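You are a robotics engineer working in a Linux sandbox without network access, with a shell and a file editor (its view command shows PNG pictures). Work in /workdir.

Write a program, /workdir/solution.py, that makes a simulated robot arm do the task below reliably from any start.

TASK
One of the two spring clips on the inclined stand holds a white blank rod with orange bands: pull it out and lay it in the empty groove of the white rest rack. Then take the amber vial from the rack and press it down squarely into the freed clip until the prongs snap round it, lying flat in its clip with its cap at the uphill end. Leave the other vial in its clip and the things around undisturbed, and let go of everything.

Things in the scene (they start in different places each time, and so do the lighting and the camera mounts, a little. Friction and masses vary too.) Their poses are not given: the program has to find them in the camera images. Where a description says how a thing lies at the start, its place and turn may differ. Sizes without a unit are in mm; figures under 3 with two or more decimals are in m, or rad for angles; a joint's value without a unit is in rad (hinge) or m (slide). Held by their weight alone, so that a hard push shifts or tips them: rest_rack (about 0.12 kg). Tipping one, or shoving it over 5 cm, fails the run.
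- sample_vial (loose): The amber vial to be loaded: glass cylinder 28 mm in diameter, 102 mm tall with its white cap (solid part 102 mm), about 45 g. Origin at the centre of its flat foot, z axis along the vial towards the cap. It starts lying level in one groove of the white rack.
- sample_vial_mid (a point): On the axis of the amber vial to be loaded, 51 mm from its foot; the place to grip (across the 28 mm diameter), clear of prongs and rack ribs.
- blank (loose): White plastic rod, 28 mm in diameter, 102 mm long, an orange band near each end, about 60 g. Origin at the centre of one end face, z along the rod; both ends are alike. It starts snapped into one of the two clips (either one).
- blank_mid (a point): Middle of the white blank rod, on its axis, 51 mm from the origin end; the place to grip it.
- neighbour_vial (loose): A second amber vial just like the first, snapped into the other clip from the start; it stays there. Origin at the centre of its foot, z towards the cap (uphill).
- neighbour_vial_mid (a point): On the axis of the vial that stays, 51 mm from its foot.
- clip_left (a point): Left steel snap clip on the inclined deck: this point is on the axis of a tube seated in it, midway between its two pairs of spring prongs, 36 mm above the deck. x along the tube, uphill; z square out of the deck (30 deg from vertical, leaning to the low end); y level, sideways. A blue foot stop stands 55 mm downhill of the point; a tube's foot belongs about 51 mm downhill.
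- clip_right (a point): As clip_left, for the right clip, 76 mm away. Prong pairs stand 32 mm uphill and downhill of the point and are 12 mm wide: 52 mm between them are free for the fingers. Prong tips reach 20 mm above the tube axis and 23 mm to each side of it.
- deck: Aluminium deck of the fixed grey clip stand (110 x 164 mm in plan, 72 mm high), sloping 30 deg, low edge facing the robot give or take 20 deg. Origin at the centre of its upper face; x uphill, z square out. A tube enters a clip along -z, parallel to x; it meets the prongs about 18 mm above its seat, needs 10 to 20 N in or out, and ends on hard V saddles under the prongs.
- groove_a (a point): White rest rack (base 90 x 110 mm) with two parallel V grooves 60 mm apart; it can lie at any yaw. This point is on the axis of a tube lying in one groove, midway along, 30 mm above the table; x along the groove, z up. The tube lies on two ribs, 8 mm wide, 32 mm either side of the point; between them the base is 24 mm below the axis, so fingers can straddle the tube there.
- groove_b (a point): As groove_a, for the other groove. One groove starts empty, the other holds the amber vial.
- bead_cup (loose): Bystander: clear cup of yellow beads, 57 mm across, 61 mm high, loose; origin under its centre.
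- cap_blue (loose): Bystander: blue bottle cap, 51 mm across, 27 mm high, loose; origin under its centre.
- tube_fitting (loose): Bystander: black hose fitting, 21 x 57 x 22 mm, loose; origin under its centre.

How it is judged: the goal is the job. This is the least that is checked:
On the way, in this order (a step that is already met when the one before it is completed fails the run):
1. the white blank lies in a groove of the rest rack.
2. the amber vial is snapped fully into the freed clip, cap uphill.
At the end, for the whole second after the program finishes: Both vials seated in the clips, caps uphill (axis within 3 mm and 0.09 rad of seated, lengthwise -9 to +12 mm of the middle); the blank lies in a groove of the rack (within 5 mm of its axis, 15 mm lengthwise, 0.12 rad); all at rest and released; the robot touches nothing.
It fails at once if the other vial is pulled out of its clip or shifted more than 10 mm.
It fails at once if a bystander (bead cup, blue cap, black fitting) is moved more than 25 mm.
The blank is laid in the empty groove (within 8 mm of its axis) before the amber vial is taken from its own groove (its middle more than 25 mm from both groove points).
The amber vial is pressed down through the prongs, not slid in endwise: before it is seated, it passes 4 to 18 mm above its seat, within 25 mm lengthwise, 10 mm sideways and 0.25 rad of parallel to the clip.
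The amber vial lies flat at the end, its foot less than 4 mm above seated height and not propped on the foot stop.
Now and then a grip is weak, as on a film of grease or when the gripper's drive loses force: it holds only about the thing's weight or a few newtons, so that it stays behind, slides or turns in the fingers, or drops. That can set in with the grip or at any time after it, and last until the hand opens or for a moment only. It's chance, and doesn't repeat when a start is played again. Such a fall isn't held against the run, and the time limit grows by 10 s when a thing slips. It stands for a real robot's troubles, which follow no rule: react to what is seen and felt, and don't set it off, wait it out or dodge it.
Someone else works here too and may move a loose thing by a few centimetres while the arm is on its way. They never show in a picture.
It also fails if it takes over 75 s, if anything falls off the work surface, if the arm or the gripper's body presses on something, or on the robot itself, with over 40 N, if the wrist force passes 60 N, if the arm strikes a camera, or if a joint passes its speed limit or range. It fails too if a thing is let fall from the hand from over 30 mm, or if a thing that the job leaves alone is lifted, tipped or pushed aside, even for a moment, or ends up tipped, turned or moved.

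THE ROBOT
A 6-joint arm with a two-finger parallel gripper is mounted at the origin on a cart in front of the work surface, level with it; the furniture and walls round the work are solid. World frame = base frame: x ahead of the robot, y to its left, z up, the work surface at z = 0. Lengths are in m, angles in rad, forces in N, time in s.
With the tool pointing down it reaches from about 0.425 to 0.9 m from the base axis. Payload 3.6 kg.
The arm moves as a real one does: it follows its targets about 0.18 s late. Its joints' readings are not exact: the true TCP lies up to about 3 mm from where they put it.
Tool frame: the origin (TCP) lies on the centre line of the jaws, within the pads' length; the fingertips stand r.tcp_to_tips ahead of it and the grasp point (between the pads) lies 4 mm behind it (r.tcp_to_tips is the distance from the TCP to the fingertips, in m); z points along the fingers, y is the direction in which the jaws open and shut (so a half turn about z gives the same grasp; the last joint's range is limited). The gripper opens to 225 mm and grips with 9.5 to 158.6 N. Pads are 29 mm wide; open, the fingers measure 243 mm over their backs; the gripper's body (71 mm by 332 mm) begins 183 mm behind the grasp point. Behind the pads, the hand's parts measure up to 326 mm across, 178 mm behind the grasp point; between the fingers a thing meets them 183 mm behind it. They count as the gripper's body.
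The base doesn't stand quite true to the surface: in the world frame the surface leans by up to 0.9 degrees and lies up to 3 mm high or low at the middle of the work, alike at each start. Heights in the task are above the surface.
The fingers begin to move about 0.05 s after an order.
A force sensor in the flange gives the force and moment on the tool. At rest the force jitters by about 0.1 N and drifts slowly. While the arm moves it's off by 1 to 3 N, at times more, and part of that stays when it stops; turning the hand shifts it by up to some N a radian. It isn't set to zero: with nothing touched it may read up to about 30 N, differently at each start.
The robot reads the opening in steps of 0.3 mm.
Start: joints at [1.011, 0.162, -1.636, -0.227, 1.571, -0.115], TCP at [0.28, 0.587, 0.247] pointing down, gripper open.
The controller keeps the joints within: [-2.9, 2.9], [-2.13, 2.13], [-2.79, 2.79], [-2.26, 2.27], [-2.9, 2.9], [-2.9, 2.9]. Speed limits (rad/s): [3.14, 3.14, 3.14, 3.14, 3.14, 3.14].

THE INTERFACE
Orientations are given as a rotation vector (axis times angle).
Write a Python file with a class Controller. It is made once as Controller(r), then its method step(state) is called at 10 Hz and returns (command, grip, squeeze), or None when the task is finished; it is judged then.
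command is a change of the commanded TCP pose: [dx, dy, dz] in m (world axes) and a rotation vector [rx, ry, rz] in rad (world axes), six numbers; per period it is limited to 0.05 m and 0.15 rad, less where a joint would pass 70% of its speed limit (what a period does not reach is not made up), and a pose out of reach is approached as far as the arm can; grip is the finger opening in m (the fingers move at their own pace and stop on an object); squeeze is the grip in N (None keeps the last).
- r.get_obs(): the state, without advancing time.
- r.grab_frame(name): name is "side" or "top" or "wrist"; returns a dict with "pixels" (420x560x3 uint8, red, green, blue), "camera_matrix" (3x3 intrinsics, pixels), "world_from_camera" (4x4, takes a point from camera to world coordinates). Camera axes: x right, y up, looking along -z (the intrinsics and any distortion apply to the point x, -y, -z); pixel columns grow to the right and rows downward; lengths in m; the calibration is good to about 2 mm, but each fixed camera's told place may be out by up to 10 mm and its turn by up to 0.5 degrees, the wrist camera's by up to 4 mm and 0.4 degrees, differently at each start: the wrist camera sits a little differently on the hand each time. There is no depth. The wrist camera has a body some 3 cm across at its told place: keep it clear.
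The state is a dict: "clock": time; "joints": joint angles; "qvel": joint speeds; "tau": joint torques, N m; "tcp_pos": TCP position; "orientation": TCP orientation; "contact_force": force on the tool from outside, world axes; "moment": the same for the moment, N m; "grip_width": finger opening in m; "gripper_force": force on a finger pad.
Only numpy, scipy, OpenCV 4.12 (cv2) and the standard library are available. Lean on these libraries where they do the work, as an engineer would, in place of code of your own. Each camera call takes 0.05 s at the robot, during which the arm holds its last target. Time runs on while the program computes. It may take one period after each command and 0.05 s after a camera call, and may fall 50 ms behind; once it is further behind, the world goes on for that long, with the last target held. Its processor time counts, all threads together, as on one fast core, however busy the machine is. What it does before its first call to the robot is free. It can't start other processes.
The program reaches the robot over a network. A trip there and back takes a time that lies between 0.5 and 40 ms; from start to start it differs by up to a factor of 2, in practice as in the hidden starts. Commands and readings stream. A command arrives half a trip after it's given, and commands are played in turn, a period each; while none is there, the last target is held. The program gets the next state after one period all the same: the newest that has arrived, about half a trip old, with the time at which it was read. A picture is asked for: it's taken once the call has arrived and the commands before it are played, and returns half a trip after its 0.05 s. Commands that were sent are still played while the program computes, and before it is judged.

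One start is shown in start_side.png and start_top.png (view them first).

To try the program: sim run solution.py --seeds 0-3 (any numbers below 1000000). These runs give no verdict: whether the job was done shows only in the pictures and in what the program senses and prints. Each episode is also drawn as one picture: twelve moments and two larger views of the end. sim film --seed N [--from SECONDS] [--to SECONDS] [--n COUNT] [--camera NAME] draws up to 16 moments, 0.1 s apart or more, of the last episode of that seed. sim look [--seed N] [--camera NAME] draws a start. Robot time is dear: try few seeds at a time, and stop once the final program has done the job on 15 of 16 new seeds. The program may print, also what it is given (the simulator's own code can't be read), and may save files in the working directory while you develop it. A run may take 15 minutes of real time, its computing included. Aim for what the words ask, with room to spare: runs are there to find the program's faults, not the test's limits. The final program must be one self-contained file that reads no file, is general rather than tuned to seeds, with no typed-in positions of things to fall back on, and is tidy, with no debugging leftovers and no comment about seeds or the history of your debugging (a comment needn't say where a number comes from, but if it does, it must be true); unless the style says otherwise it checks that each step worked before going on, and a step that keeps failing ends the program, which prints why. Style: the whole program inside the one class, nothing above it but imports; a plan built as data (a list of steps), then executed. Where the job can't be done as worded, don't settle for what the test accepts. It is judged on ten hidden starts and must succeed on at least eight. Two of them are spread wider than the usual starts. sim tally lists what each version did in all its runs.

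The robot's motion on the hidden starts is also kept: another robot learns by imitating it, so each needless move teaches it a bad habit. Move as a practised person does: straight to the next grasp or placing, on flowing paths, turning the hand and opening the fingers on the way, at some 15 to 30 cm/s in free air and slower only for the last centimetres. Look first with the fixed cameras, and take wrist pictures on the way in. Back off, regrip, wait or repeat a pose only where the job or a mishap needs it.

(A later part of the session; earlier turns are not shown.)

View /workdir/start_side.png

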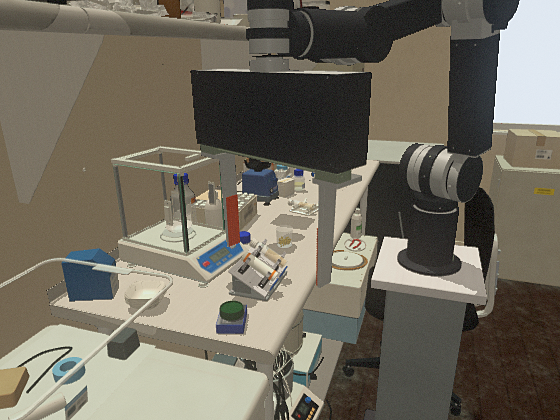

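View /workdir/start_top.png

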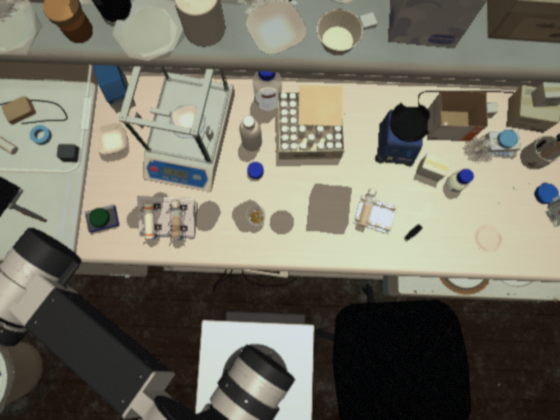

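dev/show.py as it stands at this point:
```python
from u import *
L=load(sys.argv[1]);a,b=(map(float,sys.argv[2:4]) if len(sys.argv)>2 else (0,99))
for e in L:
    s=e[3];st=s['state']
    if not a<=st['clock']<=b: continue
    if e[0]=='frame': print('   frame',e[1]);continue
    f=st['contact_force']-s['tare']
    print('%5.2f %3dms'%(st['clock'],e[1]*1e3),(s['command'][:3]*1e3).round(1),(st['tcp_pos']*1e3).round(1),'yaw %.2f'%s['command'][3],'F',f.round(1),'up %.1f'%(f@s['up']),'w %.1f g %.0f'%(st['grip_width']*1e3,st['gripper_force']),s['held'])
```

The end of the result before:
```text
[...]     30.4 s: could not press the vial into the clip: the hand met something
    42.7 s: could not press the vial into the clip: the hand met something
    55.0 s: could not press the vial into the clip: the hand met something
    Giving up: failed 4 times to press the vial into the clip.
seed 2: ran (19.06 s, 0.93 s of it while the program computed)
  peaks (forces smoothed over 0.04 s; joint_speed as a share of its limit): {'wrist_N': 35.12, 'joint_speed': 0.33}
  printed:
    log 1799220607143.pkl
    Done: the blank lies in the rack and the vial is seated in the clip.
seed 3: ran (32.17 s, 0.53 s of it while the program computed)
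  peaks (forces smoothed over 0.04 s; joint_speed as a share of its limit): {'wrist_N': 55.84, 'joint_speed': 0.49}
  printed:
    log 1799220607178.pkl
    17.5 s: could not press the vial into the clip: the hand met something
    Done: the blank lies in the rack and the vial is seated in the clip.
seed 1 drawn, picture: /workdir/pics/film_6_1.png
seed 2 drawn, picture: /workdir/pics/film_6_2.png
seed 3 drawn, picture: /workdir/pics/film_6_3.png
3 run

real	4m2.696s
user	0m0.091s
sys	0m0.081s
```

```bash
cd /workdir/dev; python3 show.py 1 0 19.5; python3 fr.py 1 | head -14
```

```bash
cd /workdir/dev; python3 show.py 3 2.5 6;echo; python3 show.py 3 15.5 18; echo;  python3 show.py 2 14.5 18
```

```text
   frame wrist
   frame top
 0.00 4118ms [279.5 586.5 246. ] [279.5 586.5 246. ] yaw 1.13 F [  2.  -12.6  -5.7] up -5.7 w 224.9 g 0 None
 1.30  44ms [279.9 585.1 245.9] [279.5 586.6 246.1] yaw 1.12 F [  1.8 -12.6  -5.4] up -5.4 w 222.7 g 0 None
 1.40   0ms [281.5 578.9 245.4] [279.6 586.6 246.1] yaw 1.12 F [  1.7 -12.5  -5.3] up -5.3 w 211.4 g 0 None
 1.50   0ms [285.  565.4 244.2] [279.5 586.6 246.3] yaw 1.10 F [  2.1 -11.9  -7.6] up -7.6 w 198.1 g 0 None
 1.60   0ms [290.4 544.6 242.4] [279.9 583.6 247.1] yaw 1.08 F [ 0.9 -9.1 -5.9] up -5.9 w 184.5 g 0 None
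 1.70   0ms [297.  519.1 240.2] [281.9 574.6 246.1] yaw 1.06 F [  0.2 -10.5  -5.8] up -5.8 w 171.2 g 0 None
 1.80   0ms [304.  492.1 237.9] [286.3 558.9 244.9] yaw 1.03 F [ 0.1 -9.1 -3.8] up -3.8 w 157.6 g 0 None
 1.90   1ms [311.  465.1 235.5] [292.2 537.8 243.4] yaw 1.00 F [  1.7 -10.3  -3.8] up -3.8 w 144.0 g 0 None
 2.00   0ms [317.9 438.1 233.1] [298.9 513.2 241.5] yaw 0.98 F [  1.2 -11.3  -6.2] up -6.2 w 130.5 g 0 None
 2.10   0ms [324.9 411.1 230.6] [305.9 487.  239.4] yaw 0.95 F [  1.  -11.7  -5.6] up -5.6 w 117.2 g 0 None
 2.20   0ms [331.9 384.1 228. ] [313.  460.2 237.1] yaw 0.92 F [  2.2 -10.9  -7.1] up -7.1 w 103.6 g 0 None
 2.30   0ms [338.9 357.1 225.4] [320.1 433.3 234.7] yaw 0.89 F [  2.5 -11.7  -5. ] up -5.0 w 90.0 g 0 None
 2.40   0ms [345.9 330.1 222.7] [327.2 406.4 232.2] yaw 0.87 F [  1.1 -13.6  -3.5] up -3.5 w 76.7 g 0 None
 2.50   0ms [352.8 303.2 219.9] [334.2 379.3 229.6] yaw 0.84 F [  1.5 -11.5  -5.1] up -5.1 w 63.2 g 0 None
 2.60   0ms [359.8 276.2 217. ] [341.3 352.3 226.9] yaw 0.81 F [ -0.5 -11.4  -4.6] up -4.6 w 49.6 g 0 None
 2.70   0ms [366.8 249.2 214. ] [348.7 324.9 224.2] yaw 0.78 F [  0.4 -14.3  -4. ] up -4.0 w 44.6 g 0 None
 2.80   0ms [373.8 222.2 211. ] [356.3 296.9 221.4] yaw 0.76 F [ -0.4 -13.4  -3.4] up -3.4 w 44.0 g 0 None
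 2.90   0ms [380.8 195.2 207.8] [363.6 269.3 218.5] yaw 0.73 F [ -0.9 -12.4  -5.2] up -5.2 w 44.0 g 0 None
 3.00   0ms [387.8 168.2 204.5] [370.5 242.3 215.4] yaw 0.70 F [ -1.7 -13.6  -5.7] up -5.7 w 44.0 g 0 None
 3.10   0ms [394.7 141.2 201.2] [377.4 215.2 212.2] yaw 0.68 F [ -0.5 -13.6  -6. ] up -6.0 w 44.0 g 0 None
 3.20   0ms [401.7 114.2 197.7] [384.3 188.2 208.9] yaw 0.65 F [  1.1 -13.1  -7.4] up -7.4 w 44.0 g 0 None
 3.30   0ms [408.7  87.2 194.1] [391.2 161.3 205.5] yaw 0.62 F [ -0.9 -12.3  -6.4] up -6.4 w 44.0 g 0 None
 3.40   0ms [415.7  60.3 190.4] [398.1 134.3 202. ] yaw 0.59 F [ -0.4 -14.2  -5.4] up -5.4 w 44.0 g 0 None
 3.50   1ms [422.7  33.3 186.7] [405.  107.4 198.4] yaw 0.57 F [ -2.2 -13.1  -6.1] up -6.1 w 44.0 g 0 None
 3.60   0ms [429.6   6.3 182.8] [411.9  80.4 194.8] yaw 0.54 F [ -1.4 -13.7  -8.6] up -8.6 w 44.0 g 0 None
 3.70   0ms [436.6 -20.7 178.9] [419.3  53.4 193.1] yaw 0.51 F [ -2.  -13.9  -6.5] up -6.5 w 44.0 g 0 None
 3.80   0ms [443.6 -47.7 174.9] [426.4  26.4 190.2] yaw 0.48 F [ -0.3 -13.7  -5.4] up -5.4 w 44.0 g 0 None
 3.90   1ms [450.6 -74.7 170.8] [433.3  -0.5 186.4] yaw 0.46 F [ -3.4 -13.1  -6.8] up -6.8 w 44.0 g 0 None
 4.00   0ms [ 457.6 -101.7  166.6] [440.2 -27.5 182.5] yaw 0.43 F [ -2.7 -12.9  -7. ] up -7.0 w 44.0 g 0 None
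 4.10   0ms [ 464.6 -128.7  162.4] [447.  -54.5 178.4] yaw 0.40 F [ -2.6 -13.3  -5.3] up -5.3 w 44.0 g 0 None
 4.20   0ms [ 471.5 -155.7  158.2] [452.  -80.5 171.9] yaw 0.37 F [ -2.3 -14.4  -5. ] up -5.0 w 44.0 g 0 None
   frame wrist
 4.30  18ms [ 478.5 -182.7  153.9] [ 456.7 -106.   164.9] yaw 0.35 F [ -1.3 -13.1  -7.3] up -7.3 w 44.0 g 0 None
 4.47  36ms [ 486.8 -211.   150.9] [ 465.9 -143.8  159. ] yaw 0.33 F [ -2.9 -12.2  -6.3] up -6.3 w 44.0 g 0 None
 4.57   0ms [ 495.6 -237.4  149.9] [ 471.3 -163.7  156. ] yaw 0.32 F [ -2.2 -12.   -5.6] up -5.6 w 44.0 g 0 None
 4.67   0ms [ 500.7 -253.7  148.8] [ 478.4 -188.2  153.2] yaw 0.31 F [ -2.2 -14.1  -7.7] up -7.7 w 44.0 g 0 None
 4.77   0ms [ 503.5 -259.5  145.8] [ 486.2 -213.8  151.2] yaw 0.30 F [ -2.1 -15.7  -6.4] up -2.3 w 44.0 g 0 None
 4.87   0ms [ 507.9 -259.7  138.3] [ 492.7 -235.1  149.8] yaw 0.30 F [ -2.2 -15.7  -6.2] up -2.0 w 44.0 g 0 None
 4.97   0ms [ 514.8 -257.5  125.7] [ 497.5 -248.4  147.5] yaw 0.30 F [ -4.2 -16.9  -5.4] up -0.2 w 44.0 g 0 None
 5.07   1ms [ 522.9 -255.1  111.1] [ 503.  -254.9  143. ] yaw 0.30 F [ -3.1 -13.8  -4.6] up -0.5 w 44.0 g 0 None
   frame wrist
 5.17   6ms [ 530.9 -252.6   96.5] [ 509.5 -259.6  135.8] yaw 0.30 F [ -5.  -14.8  -5.7] up -0.4 w 44.0 g 0 None
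 5.33 523ms [ 537.5 -250.5   83.7] [ 521.7 -260.5  121.2] yaw 0.30 F [-0.4 -0.  -0.4] up -0.1 w 44.0 g 0 None
 5.43   0ms [ 541.3 -249.4   75.1] [ 528.2 -258.7  111. ] yaw 0.30 F [ 1.   0.1 -1.3] up -1.7 w 44.0 g 0 None
 5.53   0ms [ 543.5 -248.7   70.3] [ 535.  -256.4   99.2] yaw 0.30 F [ 2.   0.6 -0.7] up -1.7 w 44.0 g 0 None
 5.63   0ms [ 544.9 -248.3   67.7] [ 540.1 -254.5   88.6] yaw 0.30 F [ 1.9  1.5 -1.7] up -2.6 w 44.0 g 0 None
 5.73   0ms [ 545.4 -248.1   66.9] [ 543.5 -253.4   81. ] yaw 0.30 F [ 1.   1.2 -1.1] up -1.7 w 44.0 g 0 None
 5.83   0ms [ 545.4 -248.1   66.9] [ 545.2 -251.8   75.2] yaw 0.30 F [ 1.3  0.5 -1.4] up -1.9 w 44.0 g 0 None
 5.93   0ms [ 545.4 -248.1   66.9] [ 545.7 -250.2   71.2] yaw 0.30 F [ 1.2  0.7 -1.6] up -2.0 w 44.0 g 0 None
 6.03   0ms [ 545.4 -248.1   66.9] [ 545.9 -249.1   69.3] yaw 0.30 F [ 0.9  0.1 -0.6] up -1.0 w 44.0 g 0 None
 6.13   0ms [ 545.4 -248.1   66.9] [ 545.9 -248.5   68.4] yaw 0.30 F [ 1.6  0.9 -1.1] up -1.9 w 41.8 g 0 None
 6.23   0ms [ 545.4 -248.1   66.9] [ 545.8 -248.2   67.9] yaw 0.30 F [ 1.2  0.9 -1.1] up -1.6 w 30.5 g 0 None
   frame wrist
 6.33  34ms [ 545.1 -248.2   67.5] [ 545.8 -248.8   68.1] yaw 0.30 F [ 1.7 -1.5 -4.1] up -4.2 w 27.4 g 50 blank
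 6.50 497ms [ 543.9 -248.6   69.6] [ 545.7 -248.8   68.1] yaw 0.30 F [ 1.7 -1.9 -4.1] up -4.1 w 27.4 g 50 blank
 6.60   1ms [ 541.8 -249.3   73.4] [ 545.7 -248.8   68. ] yaw 0.30 F [ 1.9 -1.7 -4.2] up -4.3 w 27.4 g 50 blank
 6.70   0ms [ 539.5 -250.2   77.7] [ 545.5 -248.7   68. ] yaw 0.30 F [ 6.3 -9.1 -2.2] up -3.6 w 27.4 g 50 blank
 6.80   0ms [ 537.2 -251.1   82. ] [ 544.  -247.5   69.2] yaw 0.30 F [ 11.8  -8.8 -12.2] up -14.9 w 27.4 g 50 blank
 6.90   4ms [ 534.  -252.1   87.8] [ 541.6 -247.6   71.9] yaw 0.30 F [ 12.1 -12.7 -11.8] up -14.1 w 27.4 g 50 blank
 7.00   0ms [ 528.7 -253.7   97.3] [ 538.8 -248.2   75.6] yaw 0.30 F [  8.4 -13.   -5.6] up -6.9 w 27.4 g 50 blank
 7.10   0ms [ 521.4 -256.   110.7] [ 535.2 -249.    80.2] yaw 0.30 F [  4.4 -11.2   0. ] up -0.4 w 27.4 g 50 blank
 7.20   0ms [ 513.2 -258.5  125.4] [ 529.4 -248.7   85.7] yaw 0.30 F [ 0.8  0.6 -3.3] up -3.4 w 27.4 g 50 blank
 7.30   1ms [ 506.2 -260.7  138.2] [ 522.6 -248.6   94.3] yaw 0.30 F [ 1.3 -0.3 -4.2] up -4.2 w 27.4 g 50 blank
 7.40   8ms [ 501.8 -260.5  145.7] [ 515.9 -251.1  107.2] yaw 0.30 F [ 1.  -0.3 -2. ] up -2.2 w 27.4 g 50 blank
 7.50   0ms [ 499.3 -254.9  148.4] [ 509.2 -253.4  120.2] yaw 0.29 F [ 0.8 -0.5 -0. ] up -0.3 w 27.4 g 50 blank
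 7.60   0ms [ 496.4 -241.9  149.8] [ 503.6 -254.3  130.6] yaw 0.26 F [ 0.3 -0.7 -1.1] up -1.0 w 27.4 g 50 blank
 7.70   0ms [ 492.  -221.8  151.9] [ 499.8 -251.7  137.1] yaw 0.23 F [ 0.9 -0.8 -1.8] up -1.8 w 27.4 g 50 blank
 7.80   1ms [ 486.5 -197.2  154.3] [ 497.1 -245.1  142.6] yaw 0.19 F [-0.7 -2.3 -0.8] up -0.1 w 27.4 g 50 blank
 7.90   0ms [ 480.6 -171.2  156.4] [ 495.6 -233.4  148.7] yaw 0.14 F [ 0.1 -1.7 -1.7] up -1.3 w 27.4 g 50 blank
 8.00   0ms [ 474.8 -145.1  158. ] [ 492.8 -214.5  153.4] yaw 0.10 F [-0.  -0.3 -0.4] up -0.3 w 27.4 g 50 blank
 8.10   1ms [ 469.  -119.1  158.9] [ 487.8 -190.7  155.8] yaw 0.05 F [-0.7  0.4 -0.9] up -0.5 w 27.4 g 50 blank
 8.20   0ms [463.2 -93.1 159.2] [ 482.4 -165.2  157.7] yaw 0.00 F [ 0.7  2.5 -2.8] up -3.2 w 27.4 g 50 blank
 8.30   0ms [457.4 -67.  158.5] [ 476.8 -139.2  159.1] yaw -0.04 F [-1.   2.4  0. ] up 0.2 w 27.4 g 50 blank
 8.40   1ms [451.6 -41.  157. ] [ 470.6 -112.8  159.2] yaw -0.09 F [1.7 0.2 0.1] up -0.8 w 27.4 g 50 blank
 8.50   0ms [445.8 -15.  154.6] [463.3 -85.9 157.4] yaw -0.13 F [ 0.6  0.7 -1.9] up -2.0 w 27.4 g 50 blank
 8.60   0ms [440.   11.1 151.3] [455.2 -58.9 154. ] yaw -0.18 F [-1.5  3.2 -3.6] up -2.9 w 27.4 g 50 blank
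 8.70   0ms [434.1  37.1 147.1] [448.8 -32.9 151.7] yaw -0.22 F [ 0.2  0.7 -2.6] up -2.4 w 27.4 g 50 blank
 8.80   0ms [428.3  63.1 142.1] [442.9  -7.  149.1] yaw -0.27 F [ 1.3 -0.  -2.3] up -2.6 w 27.4 g 50 blank
 8.90   0ms [422.5  89.2 136.3] [437.4  18.7 147.3] yaw -0.31 F [-2.1  0.2 -2.4] up -1.1 w 27.4 g 50 blank
 9.00   0ms [416.7 115.2 129.9] [432.2  44.5 144.4] yaw -0.36 F [-0.7  0.5 -1.5] up -1.1 w 27.4 g 50 blank
   frame wrist
 9.10  13ms [410.9 141.2 123. ] [426.3  70.3 139.5] yaw -0.40 F [-0.6  0.5 -1. ] up -0.7 w 27.4 g 50 blank
 9.26  42ms [405.8 165.  116.1] [417.8 104.8 131.4] yaw -0.45 F [-0.1  1.6 -0.2] up -0.4 w 27.4 g 50 blank
 9.36   0ms [402.2 183.4 110.3] [413.5 123.6 126.4] yaw -0.51 F [-0.9  0.2 -0.1] up 0.3 w 27.4 g 50 blank
 9.46   1ms [399.8 195.5 106.5] [408.7 145.3 120.3] yaw -0.54 F [-1.3  4.2 -1.8] up -1.5 w 27.4 g 50 blank
 9.56   0ms [398.5 201.5 102.2] [403.9 165.7 114.1] yaw -0.55 F [ 0.1  5.  -0.2] up -0.2 w 27.4 g 50 blank
 9.66   1ms [398.1 202.9  92.8] [399.5 181.6 108.6] yaw -0.55 F [-0.2  3.4 -0.5] up -0.5 w 27.4 g 50 blank
 9.76   0ms [398.1 202.9  77.3] [395.4 191.7 103.1] yaw -0.55 F [-2.1  3.7 -0.7] up -0.7 w 27.4 g 50 blank
   frame wrist
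 9.86  25ms [398.1 202.9  59.3] [398.5 198.1  99.1] yaw -0.55 F [0.4 3.3 3. ] up 3.0 w 27.4 g 50 blank
10.03 168ms [398.5 203.2  43.8] [400.7 201.6  84.4] yaw -0.55 F [ 0.  -0.4 -0.1] up -0.1 w 27.4 g 50 blank
10.12   0ms [399.1 203.9  33.9] [401.2 202.1  72.5] yaw -0.55 F [ 0.9 -0.5  0.6] up 0.6 w 27.4 g 50 blank
10.22   0ms [399.4 204.2  28.8] [401.2 202.3  58.1] yaw -0.55 F [ 0.5 -0.7 -1.1] up -1.1 w 27.4 g 50 blank
10.32   0ms [399.4 204.2  26.2] [401.3 202.7  45.6] yaw -0.55 F [ 1.  -1.5 -1.9] up -1.9 w 27.4 g 50 blank
10.43   0ms [399.4 204.2  25.3] [401.5 203.1  37. ] yaw -0.55 F [ 0.2 -0.5 -1.7] up -1.7 w 27.4 g 50 blank
10.53   0ms [399.4 204.2  25.3] [401.3 203.6  31.6] yaw -0.55 F [ 0.1 -0.9 -1.9] up -1.9 w 27.4 g 50 blank
10.62   0ms [399.4 204.2  25.3] [400.7 204.   28.5] yaw -0.55 F [ 0.9 -0.6 -2.5] up -2.5 w 27.4 g 50 blank
10.72   0ms [399.4 204.2  25.3] [400.3 204.2  27. ] yaw -0.55 F [ 0.  -0.5 -1.7] up -1.7 w 27.4 g 50 None
10.82   0ms [399.4 204.2  27.6] [400.  204.3  26.4] yaw -0.55 F [ 0.2 -0.5 -0.9] up -0.9 w 29.6 g 0 None
10.93   1ms [399.4 204.2  35.7] [399.9 204.4  26.3] yaw -0.55 F [ 0.7 -0.4 -0.3] up -0.3 w 40.2 g 0 None
11.03   0ms [399.4 204.2  49.8] [399.8 204.5  26.3] yaw -0.55 F [3.  0.3 0. ] up 0.0 w 43.5 g 0 None
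11.12   0ms [399.4 204.2  63.9] [395.2 203.6  27.7] yaw -0.55 F [-1.3 -0.4 -5. ] up -5.0 w 44.0 g 0 None
11.22   0ms [399.4 204.2  72. ] [395.  203.5  37. ] yaw -0.55 F [-0.   0.5 -1.8] up -1.8 w 44.0 g 0 None
   frame wrist
11.32   8ms [399.4 204.2  74.3] [395.7 203.7  49.3] yaw -0.55 F [-0.2  1.1 -0.5] up -0.5 w 44.0 g 0 None
11.49  77ms [403.  210.4  74.2] [396.3 203.8  64.3] yaw -0.55 F [ 0.1 -0.7 -1. ] up -1.0 w 44.0 g 0 None
11.59   0ms [413.8 229.1  73.9] [397.3 204.3  69.2] yaw -0.55 F [-1.  -1.3 -0.7] up -0.7 w 44.0 g 0 None
   frame wrist
11.69   7ms [424.6 247.8  71.6] [398.7 207.5  71.5] yaw -0.55 F [-1.2 -3.  -4.3] up -4.1 w 44.0 g 0 None
11.85  31ms [428.4 254.5  64.5] [409.3 223.7  75.1] yaw -0.55 F [-0.5  0.   2.1] up 2.2 w 44.0 g 0 None
11.95   0ms [428.6 255.2  52.5] [418.4 236.6  75.4] yaw -0.56 F [1.5 1.7 1.8] up 1.7 w 44.0 g 0 None
12.05   0ms [428.9 255.9  40.4] [428.  248.4  73.9] yaw -0.56 F [3.3 3.3 2.9] up 2.7 w 44.0 g 0 None
12.15   0ms [429.1 256.2  32.4] [431.6 254.4  66. ] yaw -0.56 F [1.3 2.8 0.7] up 0.6 w 44.0 g 0 None
12.25   0ms [429.3 256.4  27.5] [432.7 256.8  55.2] yaw -0.56 F [0.8 2.7 0.3] up 0.2 w 44.0 g 0 None
12.35   0ms [429.4 256.6  24.5] [433.1 257.9  45.4] yaw -0.56 F [ 1.7  1.6 -0.9] up -1.0 w 44.0 g 0 None
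12.45   0ms [429.4 256.6  23.5] [433.4 258.4  38.1] yaw -0.56 F [1.5 2.1 0.9] up 0.8 w 44.0 g 0 None
12.55   0ms [429.4 256.6  23.5] [432.4 258.2  32. ] yaw -0.56 F [1.6 2.  0.8] up 0.6 w 44.0 g 0 None
12.65   0ms [429.4 256.6  23.5] [431.2 257.9  27.9] yaw -0.56 F [1.1 2.1 0.6] up 0.4 w 44.0 g 0 None
12.75   0ms [429.4 256.6  23.5] [430.4 257.7  25.8] yaw -0.56 F [0.6 1.4 0.7] up 0.6 w 44.0 g 0 None
12.85   0ms [429.4 256.6  23.5] [430.  257.6  24.9] yaw -0.56 F [1.  2.3 0.9] up 0.7 w 41.8 g 0 None
12.95   0ms [429.4 256.6  23.5] [429.7 257.5  24.5] yaw -0.56 F [0.8 2.3 1.3] up 1.1 w 30.5 g 0 None
   frame wrist
13.05  76ms [429.3 256.5  25.8] [429.6 257.5  24.3] yaw -0.56 F [1.2 2.3 0.9] up 0.7 w 27.4 g 50 vial
13.22  26ms [429.1 256.1  34.1] [429.7 257.5  24.3] yaw -0.56 F [1.7 2.3 1.3] up 1.1 w 27.4 g 50 vial
13.32   0ms [428.7 255.5  48.5] [429.5 257.5  24.3] yaw -0.56 F [4.1 3.4 0.6] up 0.3 w 27.4 g 50 vial
13.42   0ms [428.3 254.9  62.8] [425.1 255.7  25.8] yaw -0.56 F [-0.4  0.9 -4.2] up -4.2 w 27.4 g 50 vial
13.52   0ms [428.1 254.5  71.2] [423.8 255.2  34.9] yaw -0.56 F [ 1.   1.6 -1.9] up -2.0 w 27.4 g 50 vial
   frame wrist
13.62  81ms [428.  254.4  73.5] [423.9 255.2  47.5] yaw -0.56 F [ 0.6  1.4 -0.1] up -0.2 w 27.4 g 50 vial
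13.78  25ms [427.9 254.2  77.2] [423.9 255.2  62.8] yaw -0.56 F [0.7 1.3 0. ] up -0.0 w 27.4 g 50 vial
13.88   0ms [427.6 253.7  88.5] [424.6 255.4  68.1] yaw -0.56 F [ 1.4  1.1 -0.5] up -0.6 w 27.4 g 50 vial
13.98  10ms [427.5 251.8 100.1] [425.5 255.5  73.2] yaw -0.56 F [ 0.9  2.4 -1.2] up -1.3 w 27.4 g 50 vial
14.08   0ms [428.3 245.4 105.5] [426.2 254.9  81.2] yaw -0.55 F [ 2.   1.9 -1.2] up -1.4 w 27.4 g 50 vial
14.18   0ms [430.3 231.8 109.2] [426.6 253.6  91.2] yaw -0.53 F [2.8 2.6 1.4] up 1.2 w 27.4 g 50 vial
14.28   0ms [433.3 210.9 114.7] [427.5 249.3  99.6] yaw -0.49 F [0.5 3.7 0.8] up 0.6 w 27.4 g 50 vial
14.38   0ms [437.  185.2 121.4] [430.9 240.4 107.3] yaw -0.45 F [-0.5  3.6 -1. ] up -1.1 w 27.4 g 50 vial
14.48   0ms [440.9 158.1 128.1] [436.8 225.5 115.7] yaw -0.40 F [ 0.6  5.4 -1.1] up -1.3 w 27.4 g 50 vial
14.58   1ms [444.8 131.  134.3] [440.3 204.  121.9] yaw -0.36 F [ 0.1  4.4 -1.4] up -1.6 w 27.4 g 50 vial
14.68   0ms [448.7 103.8 140. ] [444.1 178.9 128.5] yaw -0.31 F [ 1.3  1.7 -0.8] up -0.9 w 27.4 g 50 vial
14.78   0ms [452.6  76.7 145.1] [448.  152.3 135. ] yaw -0.27 F [ 2.3  0.7 -1.1] up -1.2 w 27.4 g 50 vial
14.88   0ms [456.6  49.6 149.4] [451.4 124.8 140.7] yaw -0.22 F [2.2 0.8 1.8] up 1.7 w 27.4 g 50 vial
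14.98   0ms [460.5  22.5 153. ] [453.7  96.4 145. ] yaw -0.18 F [1.5 0.3 0.9] up 0.8 w 27.4 g 50 vial
15.08   1ms [464.4  -4.7 155.7] [456.2  68.4 148.8] yaw -0.13 F [ 1.6  0.4 -0.3] up -0.3 w 27.4 g 50 vial
15.18   0ms [468.3 -31.8 157.7] [460.1  41.3 153. ] yaw -0.09 F [ 1.1  0.3 -2.5] up -2.5 w 27.4 g 50 vial
15.28   0ms [472.2 -58.9 158.8] [463.8  14.2 156.3] yaw -0.04 F [ 1.2  2.3 -1.6] up -1.7 w 27.4 g 50 vial
15.38   0ms [476.1 -86.1 159.2] [467.5 -13.  158.7] yaw 0.00 F [ 3.8 -1.2 -1.3] up -1.4 w 27.4 g 50 vial
15.48   0ms [ 480.  -113.2  158.8] [471.6 -40.3 162.2] yaw 0.05 F [ 1.2 -0.5  0.3] up 0.3 w 27.4 g 50 vial
15.58   0ms [ 484.  -140.3  157.8] [475.9 -67.6 164.7] yaw 0.09 F [ 0.9 -0.3 -2. ] up -2.0 w 27.4 g 50 vial
15.68   0ms [ 487.9 -167.4  156.2] [479.6 -94.8 165.1] yaw 0.14 F [ 1.4  1.1 -3.3] up -3.3 w 27.4 g 50 vial
15.78   0ms [ 491.8 -194.6  154.2] [ 483.3 -121.9  164.4] yaw 0.18 F [ 2.9  0.1 -2.4] up -2.5 w 27.4 g 50 vial
15.88   0ms [ 495.5 -220.2  152. ] [ 485.8 -148.2  161.7] yaw 0.23 F [ 2.2 -0.4 -0.9] up -0.9 w 27.4 g 50 vial
15.98   0ms [ 498.5 -241.2  150. ] [ 487.3 -173.4  157.1] yaw 0.26 F [ 2.1 -0.7 -2.5] up -2.5 w 27.4 g 50 vial
16.08   0ms [ 500.5 -254.7  148.7] [ 490.5 -199.1  154.5] yaw 0.29 F [ 1.4 -2.9 -3.3] up -3.2 w 27.4 g 50 vial
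16.18   0ms [ 502.6 -260.6  146. ] [ 493.7 -222.5  152.6] yaw 0.30 F [ 1.  -0.7 -1.6] up -1.8 w 27.4 g 50 vial
16.28   0ms [ 507.1 -260.7  138. ] [ 496.1 -240.7  150.8] yaw 0.30 F [ 2.6 -1.9 -2.1] up -2.8 w 27.4 g 50 vial
16.38   0ms [ 514.5 -258.4  124.5] [ 498.4 -252.3  148.5] yaw 0.30 F [ 2.  -2.1 -0.5] up -1.1 w 27.4 g 50 vial
16.48   0ms [ 523.2 -255.7  108.8] [ 503.2 -258.2  144.3] yaw 0.30 F [ 1.7  0.2 -1.6] up -2.2 w 27.4 g 50 vial
   frame wrist
16.58   8ms [ 530.6 -253.4   95.3] [ 510.6 -263.9  138.1] yaw 0.30 F [ 1.9 -2.4  0.9] up 0.2 w 27.4 g 50 vial
16.75  22ms [ 535.1 -252.1   87.3] [ 521.6 -262.7  120. ] yaw 0.30 F [-0.   0.6 -0.2] up -0.2 w 27.4 g 50 vial
16.85   0ms [ 536.6 -251.6   84.5] [ 527.8 -261.   110.3] yaw 0.30 F [ 2.   0.  -1.9] up -2.6 w 27.4 g 50 vial
16.95   2ms [ 537.4 -251.4   83.1] [ 533.4 -258.9  101. ] yaw 0.30 F [ 1.6  0.1 -0.8] up -1.5 w 27.4 g 50 vial
17.05   0ms [ 538.4 -250.9   81.1] [ 536.9 -257.6   94.9] yaw 0.30 F [-11.4   7.3  15.7] up 18.0 w 27.4 g 50 vial
17.15   0ms [ 539.5 -250.3   79. ] [ 538.5 -255.6   90.7] yaw 0.30 F [-8.5 13.9 10.1] up 10.8 w 27.4 g 50 vial
17.25   0ms [ 540.6 -249.7   76.9] [ 539.4 -254.    87.5] yaw 0.30 F [-7.6 14.7  6.1] up 6.7 w 27.4 g 50 vial
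17.35   0ms [ 541.7 -249.2   74.8] [ 540.5 -253.1   85.1] yaw 0.30 F [-6.2 12.7  3.7] up 4.3 w 27.4 g 50 vial
17.45   0ms [ 542.7 -248.7   72.9] [ 541.8 -252.5   83. ] yaw 0.30 F [-4.3 12.2  2.5] up 2.5 w 27.4 g 50 vial
17.55   0ms [ 543.5 -248.3   71.5] [ 543.  -251.7   80.8] yaw 0.30 F [-2.  11.2 -1.4] up -1.8 w 27.4 g 50 vial
17.65   0ms [ 543.8 -248.    70.8] [ 544.1 -251.1   78.8] yaw 0.30 F [-0.9  9.4 -3.1] up -3.6 w 27.4 g 50 vial
17.75   0ms [ 543.9 -247.8   70.6] [ 545.  -250.8   77.1] yaw 0.30 F [ 0.1  9.5 -3.2] up -4.2 w 27.4 g 50 vial
17.85   0ms [ 544.  -248.5   72.4] [ 545.5 -250.3   76.1] yaw 0.30 F [-22.4  19.9  22. ] up 26.8 w 27.4 g 50 vial
17.95   0ms [ 544.4 -249.9   76. ] [ 545.7 -250.    75.8] yaw 0.30 F [-30.9  22.4  28.8] up 36.5 w 27.4 g 50 vial
18.05   0ms [ 544.6 -250.6   77.8] [ 545.7 -250.    75.8] yaw 0.30 F [-31.   22.   28.5] up 36.3 w 27.4 g 50 vial
18.15   9ms [ 543.5 -250.9   79.8] [ 545.  -249.4   75.4] yaw 0.30 F [0.6 3.9 0.3] up -0.6 w 27.4 g 50 vial
18.25   0ms [ 539.6 -252.1   86.8] [ 543.8 -249.5   75.3] yaw 0.30 F [ 5.2  0.7 -6.4] up -8.1 w 27.4 g 50 vial
18.35   0ms [ 533.  -254.2   98.9] [ 543.1 -249.5   77. ] yaw 0.30 F [  6.4  -0.9 -10.7] up -12.2 w 27.4 g 50 vial
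18.45   0ms [ 525.2 -256.5  112.9] [ 541.2 -250.    82.1] yaw 0.30 F [ 4.5  1.3 -7.7] up -9.0 w 27.4 g 50 vial
18.55   0ms [ 517.5 -258.9  127. ] [ 536.7 -252.1   91.1] yaw 0.30 F [ 0.8  2.7 -1. ] up -1.6 w 27.4 g 50 vial
18.65  35ms [ 510.6 -259.5  139.2] [ 530.2 -255.2  103. ] yaw 0.30 F [ 1.7  0.4 -2.3] up -2.9 w 27.4 g 50 vial
18.75   0ms [ 505.7 -254.5  146.8] [ 522.8 -257.9  116.2] yaw 0.29 F [ 1.  -0.3  0.2] up -0.3 w 27.4 g 50 vial
18.85   0ms [ 502.6 -241.3  150.1] [ 515.8 -259.2  129. ] yaw 0.26 F [1.5 0.2 0. ] up -0.7 w 27.4 g 50 vial
18.95   0ms [ 499.4 -220.3  152.1] [ 510.3 -256.7  139.5] yaw 0.23 F [ 2.8  0.8 -0.7] up -2.1 w 27.4 g 50 vial
19.05   0ms [ 495.5 -194.6  154.3] [ 506.3 -249.8  147.2] yaw 0.18 F [-0.4 -1.7 -2.4] up -1.6 w 27.4 g 50 vial
19.15   0ms [ 491.3 -167.5  156.4] [ 505.  -237.7  154.7] yaw 0.14 F [ 1.1 -4.7 -1.3] up -1.0 w 27.4 g 50 vial
19.25   0ms [ 487.1 -140.4  158. ] [ 502.3 -217.1  158.4] yaw 0.09 F [ 2.6 -1.8 -0.3] up -1.2 w 27.4 g 50 vial
19.35   0ms [ 483.  -113.2  159. ] [ 498.8 -192.   160.8] yaw 0.05 F [ 0.3 -0.7 -1.9] up -1.7 w 27.4 g 50 vial
19.45   0ms [478.8 -86.1 159.4] [ 495.2 -165.4  162.8] yaw 0.00 F [ 1.  -1.  -0.3] up -0.6 w 27.4 g 50 vial
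4.30 clip [ 0.5456 -0.248   0.0746  0.3   ] rack [0.414  0.2321 0.03   5.7696] vial [0.4307 0.257  0.03   5.6896] blank [ 0.5456 -0.248   0.0746  0.3   ]
5.17 clip [ 0.5442 -0.2485  0.0738  0.2981] rack [0.4125 0.2316 0.03   5.7696] vial [0.4293 0.2565 0.03   5.6896] blank [ 0.5442 -0.2485  0.0738  0.2981]
6.33 clip [ 0.5444 -0.2492  0.0738  0.2981] rack [0.4125 0.2316 0.03   5.7696] vial [0.4293 0.2565 0.03   5.6896] blank [ 0.5442 -0.2485  0.0738  0.2981]
9.10 clip [ 0.5444 -0.2492  0.0738  0.2981] rack [0.4153 0.2276 0.03   5.7315] vial [0.431  0.2531 0.03   5.7315] blank [ 0.5442 -0.2485  0.0738  0.2981]
9.86 clip [ 0.5444 -0.2492  0.0738  0.2981] rack [0.4165 0.2289 0.03   5.7302] vial [0.4323 0.2544 0.03   5.7302] blank [ 0.5442 -0.2485  0.0738  0.2981]
11.32 clip [ 0.5444 -0.2492  0.0738  0.2981] rack [0.4169 0.2283 0.03   5.7302] vial [0.4327 0.2539 0.03   5.7302] blank [0.4044 0.2022 0.03   5.7302]
11.69 clip [ 0.5444 -0.2492  0.0738  0.2981] rack [0.4164 0.2289 0.03   5.7165] vial [0.4325 0.2542 0.03   5.7165] blank [0.4044 0.2022 0.03   5.7302]
13.05 clip [ 0.5444 -0.2492  0.0738  0.2981] rack [0.4164 0.2289 0.03   5.7165] vial [0.4325 0.2542 0.03   5.7165] blank [0.4044 0.2022 0.03   5.7302]
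13.62 clip [ 0.5444 -0.2492  0.0738  0.2981] rack [0.4164 0.2289 0.03   5.7165] vial [0.4325 0.2542 0.03   5.7165] blank [0.4044 0.2022 0.03   5.7302]
16.58 clip [ 0.5444 -0.2492  0.0738  0.2981] rack [0.4164 0.2289 0.03   5.7165] vial [ 0.5465 -0.2486  0.0751  0.2981] blank [0.4044 0.2022 0.03   5.7302]
20.45 clip [ 0.5444 -0.2492  0.0738  0.2981] rack [0.4164 0.2289 0.03   5.7165] vial [ 0.5465 -0.2486  0.0751  0.2981] blank [0.4044 0.2022 0.03   5.7302]
21.22 clip [ 0.5444 -0.2492  0.0738  0.2981] rack [0.4159 0.229  0.03   5.7115] vial [ 0.5465 -0.2486  0.0751  0.2981] blank [0.4029 0.2017 0.03   5.7115]
22.68 clip [ 0.5444 -0.2492  0.0738  0.2981] rack [0.416  0.2286 0.03   5.7146] vial [0.4333 0.2521 0.03   5.7146] blank [0.403  0.2013 0.03   5.7146]
22.94 clip [ 0.5444 -0.2492  0.0738  0.2981] rack [0.416  0.2286 0.03   5.7146] vial [0.4333 0.2521 0.03   5.7146] blank [0.403  0.2013 0.03   5.7146]
```

```text
 2.55   0ms [373.1 147.  195.2] [358.9 222.3 208.4] yaw 0.44 F [ 5.1 -1.6  1.5] up 1.5 w 44.0 g 0 None
 2.65   0ms [378.8 120.3 191. ] [364.6 195.5 204.5] yaw 0.40 F [ 8.1  0.5 -1.4] up -1.4 w 44.0 g 0 None
 2.75   0ms [384.4  93.7 186.6] [370.2 168.9 200.5] yaw 0.36 F [ 7.5 -0.9  1.1] up 1.1 w 44.0 g 0 None
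 2.85   0ms [390.1  67.  182.2] [375.8 142.3 196.3] yaw 0.32 F [ 7.9 -1.2  0.8] up 0.8 w 44.0 g 0 None
 2.95   0ms [395.8  40.4 177.7] [381.4 115.6 192. ] yaw 0.28 F [ 5.7 -1.6 -0.1] up -0.1 w 44.0 g 0 None
 3.05   0ms [401.4  13.8 173. ] [387.   89.  187.6] yaw 0.24 F [ 5.8 -2.3  0.6] up 0.6 w 44.0 g 0 None
 3.15   0ms [407.1 -12.9 168.3] [392.6  62.5 183.2] yaw 0.20 F [ 5.3 -0.2 -0.1] up -0.1 w 44.0 g 0 None
   frame wrist
 3.25  60ms [412.8 -39.5 163.6] [398.7  35.8 180.5] yaw 0.16 F [ 7.1 -2.   0.6] up 0.6 w 44.0 g 0 None
 3.42 352ms [417.5 -62.2 160.3] [406.5  -2.6 174.7] yaw 0.12 F [ 5.7 -0.1  1.2] up 1.2 w 44.0 g 0 None
 3.52   0ms [420.7 -77.7 159. ] [410.6 -21.9 171.4] yaw 0.10 F [5.8 0.3 1.5] up 1.5 w 44.0 g 0 None
 3.62   0ms [422.9 -88.5 157.9] [415.2 -43.7 167.9] yaw 0.08 F [ 7.  -2.4  0.4] up 0.4 w 44.0 g 0 None
 3.72   0ms [425.4 -94.5 154.7] [418.9 -63.1 165.4] yaw 0.07 F [ 7.4 -3.3  1.1] up -2.6 w 44.0 g 0 None
 3.82   0ms [429.9 -95.7 147.2] [421.8 -78.  163.6] yaw 0.07 F [ 8.3 -2.4  1.5] up -2.8 w 44.0 g 0 None
 3.92   0ms [437.2 -95.2 134.6] [424.5 -88.  160.9] yaw 0.07 F [ 6.9 -2.1  2.9] up -0.9 w 44.0 g 0 None
 4.02   0ms [445.6 -94.6 120. ] [427.8 -93.1 155.1] yaw 0.07 F [ 6.5 -3.3  2.2] up -1.2 w 44.0 g 0 None
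   frame wrist
 4.12  96ms [454.  -94.  105.4] [433.2 -95.9 146.2] yaw 0.07 F [ 6.5 -2.   2.3] up -1.2 w 44.0 g 0 None
 4.28 276ms [461.  -93.9  92.5] [443.2 -97.2 128.3] yaw 0.07 F [-0.   0.6 -0.5] up -0.5 w 44.0 g 0 None
 4.38   0ms [465.2 -94.2  83.7] [449.6 -96.9 118.3] yaw 0.07 F [-0.8  0.1 -0.2] up 0.2 w 44.0 g 0 None
 4.48   2ms [467.6 -94.4  78.8] [456.6 -96.3 106.4] yaw 0.06 F [ 0.3  1.5 -0.9] up -1.0 w 44.0 g 0 None
 4.58   0ms [469.1 -94.3  76.3] [462.3 -95.8  95.5] yaw 0.06 F [ 0.8  1.1 -1.2] up -1.5 w 44.0 g 0 None
 4.68   0ms [469.6 -94.3  75.4] [466.2 -95.5  87.6] yaw 0.06 F [ 0.8  1.  -1.6] up -1.8 w 44.0 g 0 None
 4.78   0ms [469.6 -94.3  75.4] [468.6 -95.7  82.6] yaw 0.06 F [ 0.2  0.1 -1.4] up -1.4 w 44.0 g 0 None
 4.88   0ms [469.6 -94.3  75.4] [469.6 -95.4  79.4] yaw 0.06 F [ 0.1  1.2 -1.4] up -1.3 w 44.0 g 0 None
 4.98   0ms [469.6 -94.3  75.4] [470.  -94.9  77.6] yaw 0.06 F [-0.2  0.8 -1.6] up -1.3 w 44.0 g 0 None
 5.08   0ms [469.6 -94.3  75.4] [470.  -94.5  76.8] yaw 0.06 F [ 0.5  0.5 -1. ] up -1.2 w 42.4 g 0 None
 5.18   0ms [469.6 -94.3  75.4] [470.  -94.2  76.4] yaw 0.06 F [ 0.3  0.9 -1.2] up -1.2 w 31.6 g 0 None
   frame wrist
 5.28   8ms [469.3 -94.3  76. ] [469.8 -95.1  76.4] yaw 0.06 F [ 0.5 -2.3  1. ] up 0.7 w 27.1 g 50 blank
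 5.44 179ms [468.  -94.4  78.1] [469.8 -95.1  76.3] yaw 0.06 F [ 0.6 -3.7  3.7] up 3.0 w 27.1 g 50 blank
 5.54   0ms [465.9 -94.6  81.9] [469.8 -95.1  76.3] yaw 0.06 F [ 0.7 -3.9  3.6] up 2.9 w 27.1 g 50 blank
 5.64   0ms [463.4 -94.8  86.2] [469.2 -94.9  76.5] yaw 0.06 F [ 5.2 -4.1 -5.2] up -7.0 w 27.1 g 50 blank
 5.74   1ms [460.9 -95.2  90.5] [466.7 -93.8  77.5] yaw 0.06 F [  8.  -10.1  -9.9] up -12.2 w 27.1 g 50 blank
 5.84   5ms [457.6 -95.4  96.3] [463.6 -93.1  80. ] yaw 0.06 F [  6.9 -14.7  -7.9] up -9.8 w 27.1 g 50 blank
 5.94   0ms [452.  -95.7 105.9] [459.7 -93.   82.9] yaw 0.06 F [  3.4 -13.9  -4.1] up -4.8 w 27.1 g 50 blank

   frame wrist
15.53  61ms [453.9 -96.1 101.1] [434.6 -98.7 144.5] yaw 0.06 F [ 3.8 -1.2  2.3] up 0.2 w 27.1 g 50 vial
15.70  43ms [458.5 -95.8  93.1] [445.  -99.6 125.4] yaw 0.06 F [ 1.2 -0.4 -1.4] up -1.8 w 27.1 g 50 vial
15.80   0ms [460.1 -95.7  90.2] [451.  -99.6 115.6] yaw 0.06 F [ 0.7  0.2 -1.8] up -1.9 w 27.1 g 50 vial
15.90   0ms [461.  -95.7  88.8] [456.5 -99.2 105.9] yaw 0.06 F [ 0.3  0.4 -2.7] up -2.5 w 27.1 g 50 vial
16.00   0ms [462.1 -95.6  86.9] [460.  -98.9  99.3] yaw 0.06 F [-1.  2.  1.] up 1.3 w 27.1 g 50 vial
16.10   0ms [463.3 -95.3  84.8] [461.9 -97.9  95.3] yaw 0.06 F [-5.   9.9  5.2] up 6.7 w 27.1 g 50 vial
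16.20   0ms [464.5 -95.1  82.7] [463.1 -97.3  92.5] yaw 0.06 F [-4.7 10.5  5.8] up 7.0 w 27.1 g 50 vial
16.30   0ms [465.7 -94.9  80.6] [464.4 -97.   90.4] yaw 0.06 F [-4.4  8.8  6. ] up 7.1 w 27.1 g 50 vial
16.40   0ms [466.8 -94.7  78.6] [465.7 -96.7  88.2] yaw 0.06 F [-3.7  7.5  3.3] up 4.5 w 27.1 g 50 vial
16.50   0ms [467.6 -94.6  77.2] [466.9 -96.4  86.1] yaw 0.06 F [-1.5  6.7  0.4] up 0.9 w 27.1 g 50 vial
16.60   3ms [468.  -94.4  76.5] [468.  -96.1  84. ] yaw 0.06 F [-0.1  6.2 -2.4] up -2.2 w 27.1 g 50 vial
16.70   0ms [468.1 -94.4  76.3] [469.  -95.9  82.2] yaw 0.06 F [ 1.1  4.1 -3.2] up -3.4 w 27.1 g 50 vial
16.80   0ms [468.1 -94.3  76.2] [469.5 -95.7  80.6] yaw 0.06 F [ 2.5  3.6 -4.2] up -5.0 w 27.1 g 50 vial
16.90   0ms [468.3 -94.3  76. ] [469.4 -95.4  79.2] yaw 0.06 F [ 0.8  3.6 -0.8] up -1.2 w 27.1 g 50 vial
17.00   0ms [468.5 -94.2  75.7] [469.3 -95.2  78.4] yaw 0.06 F [-4.7  3.7  9.7] up 10.7 w 27.1 g 50 vial
17.10   0ms [468.7 -94.2  75.3] [469.5 -95.3  78.3] yaw 0.06 F [-10.2   4.5  17.2] up 19.9 w 27.1 g 50 vial
17.20   0ms [468.7 -94.5  76.4] [469.6 -95.4  78.2] yaw 0.06 F [-22.1   8.1  31.3] up 37.9 w 27.1 g 50 vial
17.30   0ms [468.6 -95.1  78.8] [469.7 -95.4  78.1] yaw 0.06 F [-33.2  11.   43.7] up 54.1 w 27.1 g 50 vial
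17.40   1ms [468.6 -95.4  79.9] [469.7 -95.3  78.1] yaw 0.06 F [-33.1  10.9  42.9] up 53.3 w 27.1 g 50 vial
17.50   0ms [467.4 -95.5  82. ] [469.5 -95.3  78.1] yaw 0.06 F [-9.   2.4 27.9] up 28.6 w 27.1 g 50 vial
17.60   0ms [463.2 -95.8  89.4] [467.5 -95.1  77.4] yaw 0.06 F [-0.2 -4.2  8.7] up 7.8 w 27.1 g 50 vial
17.70   0ms [455.8 -96.2 102.1] [464.7 -94.5  76.9] yaw 0.06 F [ 6.6 -7.1 -7.7] up -9.8 w 27.1 g 50 vial
17.80   0ms [447.3 -96.8 116.8] [461.7 -94.2  80.5] yaw 0.06 F [ 6.3 -7.6 -9.7] up -11.3 w 27.1 g 50 vial
17.90   0ms [438.8 -97.3 131.6] [457.  -94.9  89. ] yaw 0.06 F [-1.1 -4.  -1.9] up -0.9 w 27.1 g 50 vial
18.00   0ms [431.5 -97.8 144.3] [450.1 -95.5 100.7] yaw 0.06 F [ 1.4  0.2 -2.1] up -2.5 w 27.1 g 50 vial

14.58  27ms [408.4 268.8  80.8] [396.  276.3 113.3] yaw -0.25 F [-0.4  0.3 -0.5] up -0.2 w 27.4 g 50 vial
14.68   0ms [410.  268.4  78. ] [402.2 274.7 103. ] yaw -0.25 F [ 1.3 -0.7 -0.3] up -0.9 w 27.4 g 50 vial
14.78   0ms [410.7 268.2  76.6] [407.8 272.9  93.5] yaw -0.25 F [ 1.  -0.8 -1.3] up -1.7 w 27.4 g 50 vial
14.88   0ms [411.8 267.9  74.6] [411.1 271.8  87.1] yaw -0.25 F [ 1.5 -0.6 -1.3] up -2.0 w 27.4 g 50 vial
14.98   0ms [413.  267.6  72.5] [412.3 271.   82.8] yaw -0.25 F [ 0.3 -1.  -0.5] up -0.7 w 27.4 g 50 vial
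15.08   0ms [414.1 267.2  70.4] [412.8 269.4  79.2] yaw -0.25 F [-3.4 -5.5  4.5] up 4.8 w 27.4 g 50 vial
15.18   0ms [415.3 266.8  68.3] [413.6 268.6  76.4] yaw -0.25 F [-4.7 -3.9  6.6] up 7.6 w 27.4 g 50 vial
15.28   0ms [416.4 266.5  66.4] [414.8 268.3  74.3] yaw -0.25 F [-4.3 -4.1  6.7] up 7.4 w 27.4 g 50 vial
15.38   0ms [417.1 266.2  65. ] [415.9 267.8  72.1] yaw -0.25 F [-2.9 -3.8  4.6] up 4.9 w 27.4 g 50 vial
15.48   0ms [417.5 266.   64.3] [416.9 267.4  69.9] yaw -0.25 F [-0.8 -4.1  2.7] up 2.2 w 27.4 g 50 vial
15.58   0ms [417.6 266.   64.1] [417.4 266.9  67.7] yaw -0.25 F [ 1.3 -2.8 -0.5] up -1.5 w 27.4 g 50 vial
15.68   0ms [417.7 266.   64. ] [417.6 266.7  66. ] yaw -0.25 F [ 2.9 -1.9 -1.9] up -3.3 w 27.4 g 50 vial
15.78   1ms [417.8 265.9  63.8] [417.8 266.5  65.2] yaw -0.25 F [ 2.9 -1.4 -2.3] up -3.6 w 27.4 g 50 vial
15.88   0ms [418.  265.9  63.5] [417.9 266.4  64.8] yaw -0.25 F [ 3.2 -1.  -2.8] up -4.1 w 27.4 g 50 vial
15.98   0ms [418.2 265.8  63. ] [417.9 266.4  64.5] yaw -0.25 F [ 3.1 -0.9 -2.8] up -4.1 w 27.4 g 50 vial
16.08   0ms [418.5 265.8  62.6] [418.  266.3  64.2] yaw -0.25 F [ 2.7 -0.6 -2.8] up -3.8 w 27.4 g 50 vial
16.18   0ms [418.7 265.8  62.2] [418.1 266.2  63.8] yaw -0.25 F [ 2.8 -0.7 -3.1] up -4.1 w 27.4 g 50 vial
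16.28   0ms [419.  265.7  61.7] [418.4 266.2  63.4] yaw -0.25 F [ 3.  -0.7 -3.4] up -4.5 w 27.4 g 50 vial
16.38   0ms [419.2 265.7  61.3] [418.6 266.1  62.9] yaw -0.25 F [ 2.5 -0.8 -3. ] up -3.9 w 27.4 g 50 vial
16.48   0ms [419.4 265.6  60.9] [418.9 266.   62.6] yaw -0.25 F [ 2.5 -0.8 -3. ] up -3.9 w 27.4 g 50 vial
16.58   0ms [419.7 265.6  60.4] [419.2 266.   62.1] yaw -0.25 F [ 2.  -0.6 -2.3] up -3.0 w 27.4 g 50 vial
16.68   0ms [419.9 265.5  60. ] [419.5 266.1  61.8] yaw -0.25 F [-0.9 -1.   0.7] up 0.9 w 27.4 g 50 vial
16.78   0ms [419.9 265.5  60. ] [419.6 266.1  61.6] yaw -0.25 F [-17.8  -7.9  21.7] up 26.4 w 27.4 g 50 None
16.88   0ms [418.9 265.8  61.8] [419.8 266.   61.2] yaw -0.25 F [ 0.6 -1.9  0.5] up -0.1 w 29.6 g 0 None
16.98   0ms [415.3 266.7  68.2] [419.8 265.8  60.7] yaw -0.25 F [ 0.8 -1.1  0.3] up -0.3 w 40.2 g 0 None
17.08   1ms [409.1 268.3  79.3] [419.7 265.7  60.9] yaw -0.25 F [ 1.9  0.3 -0.4] up -1.2 w 43.5 g 0 None
17.18   0ms [401.9 270.1  92.2] [416.4 264.2  62.6] yaw -0.25 F [ 1.1 -1.9 -1.9] up -2.4 w 44.0 g 0 None
17.28   0ms [395.7 271.7 103.3] [410.  264.1  68.3] yaw -0.25 F [ 1.7 -1.1 -1.4] up -2.2 w 44.0 g 0 None
17.38   0ms [392.1 272.6 109.7] [404.  266.2  78.6] yaw -0.25 F [ 0.8  0.3 -0.4] up -0.7 w 44.0 g 0 None
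17.48   0ms [391.1 272.8 111.5] [397.7 268.5  89.5] yaw -0.25 F [ 0.8 -0.8 -0.6] up -1.0 w 44.0 g 0 None
   frame wrist
17.58  78ms [391.1 272.8 111.5] [393.  269.8  98.3] yaw -0.25 F [ 1.5 -0.9  1.1] up 0.2 w 44.0 g 0 None
17.75  67ms [391.1 272.8 111.5] [389.9 270.8 106.1] yaw -0.25 F [ 0.4 -1.4 -1.3] up -1.5 w 44.0 g 0 None
```

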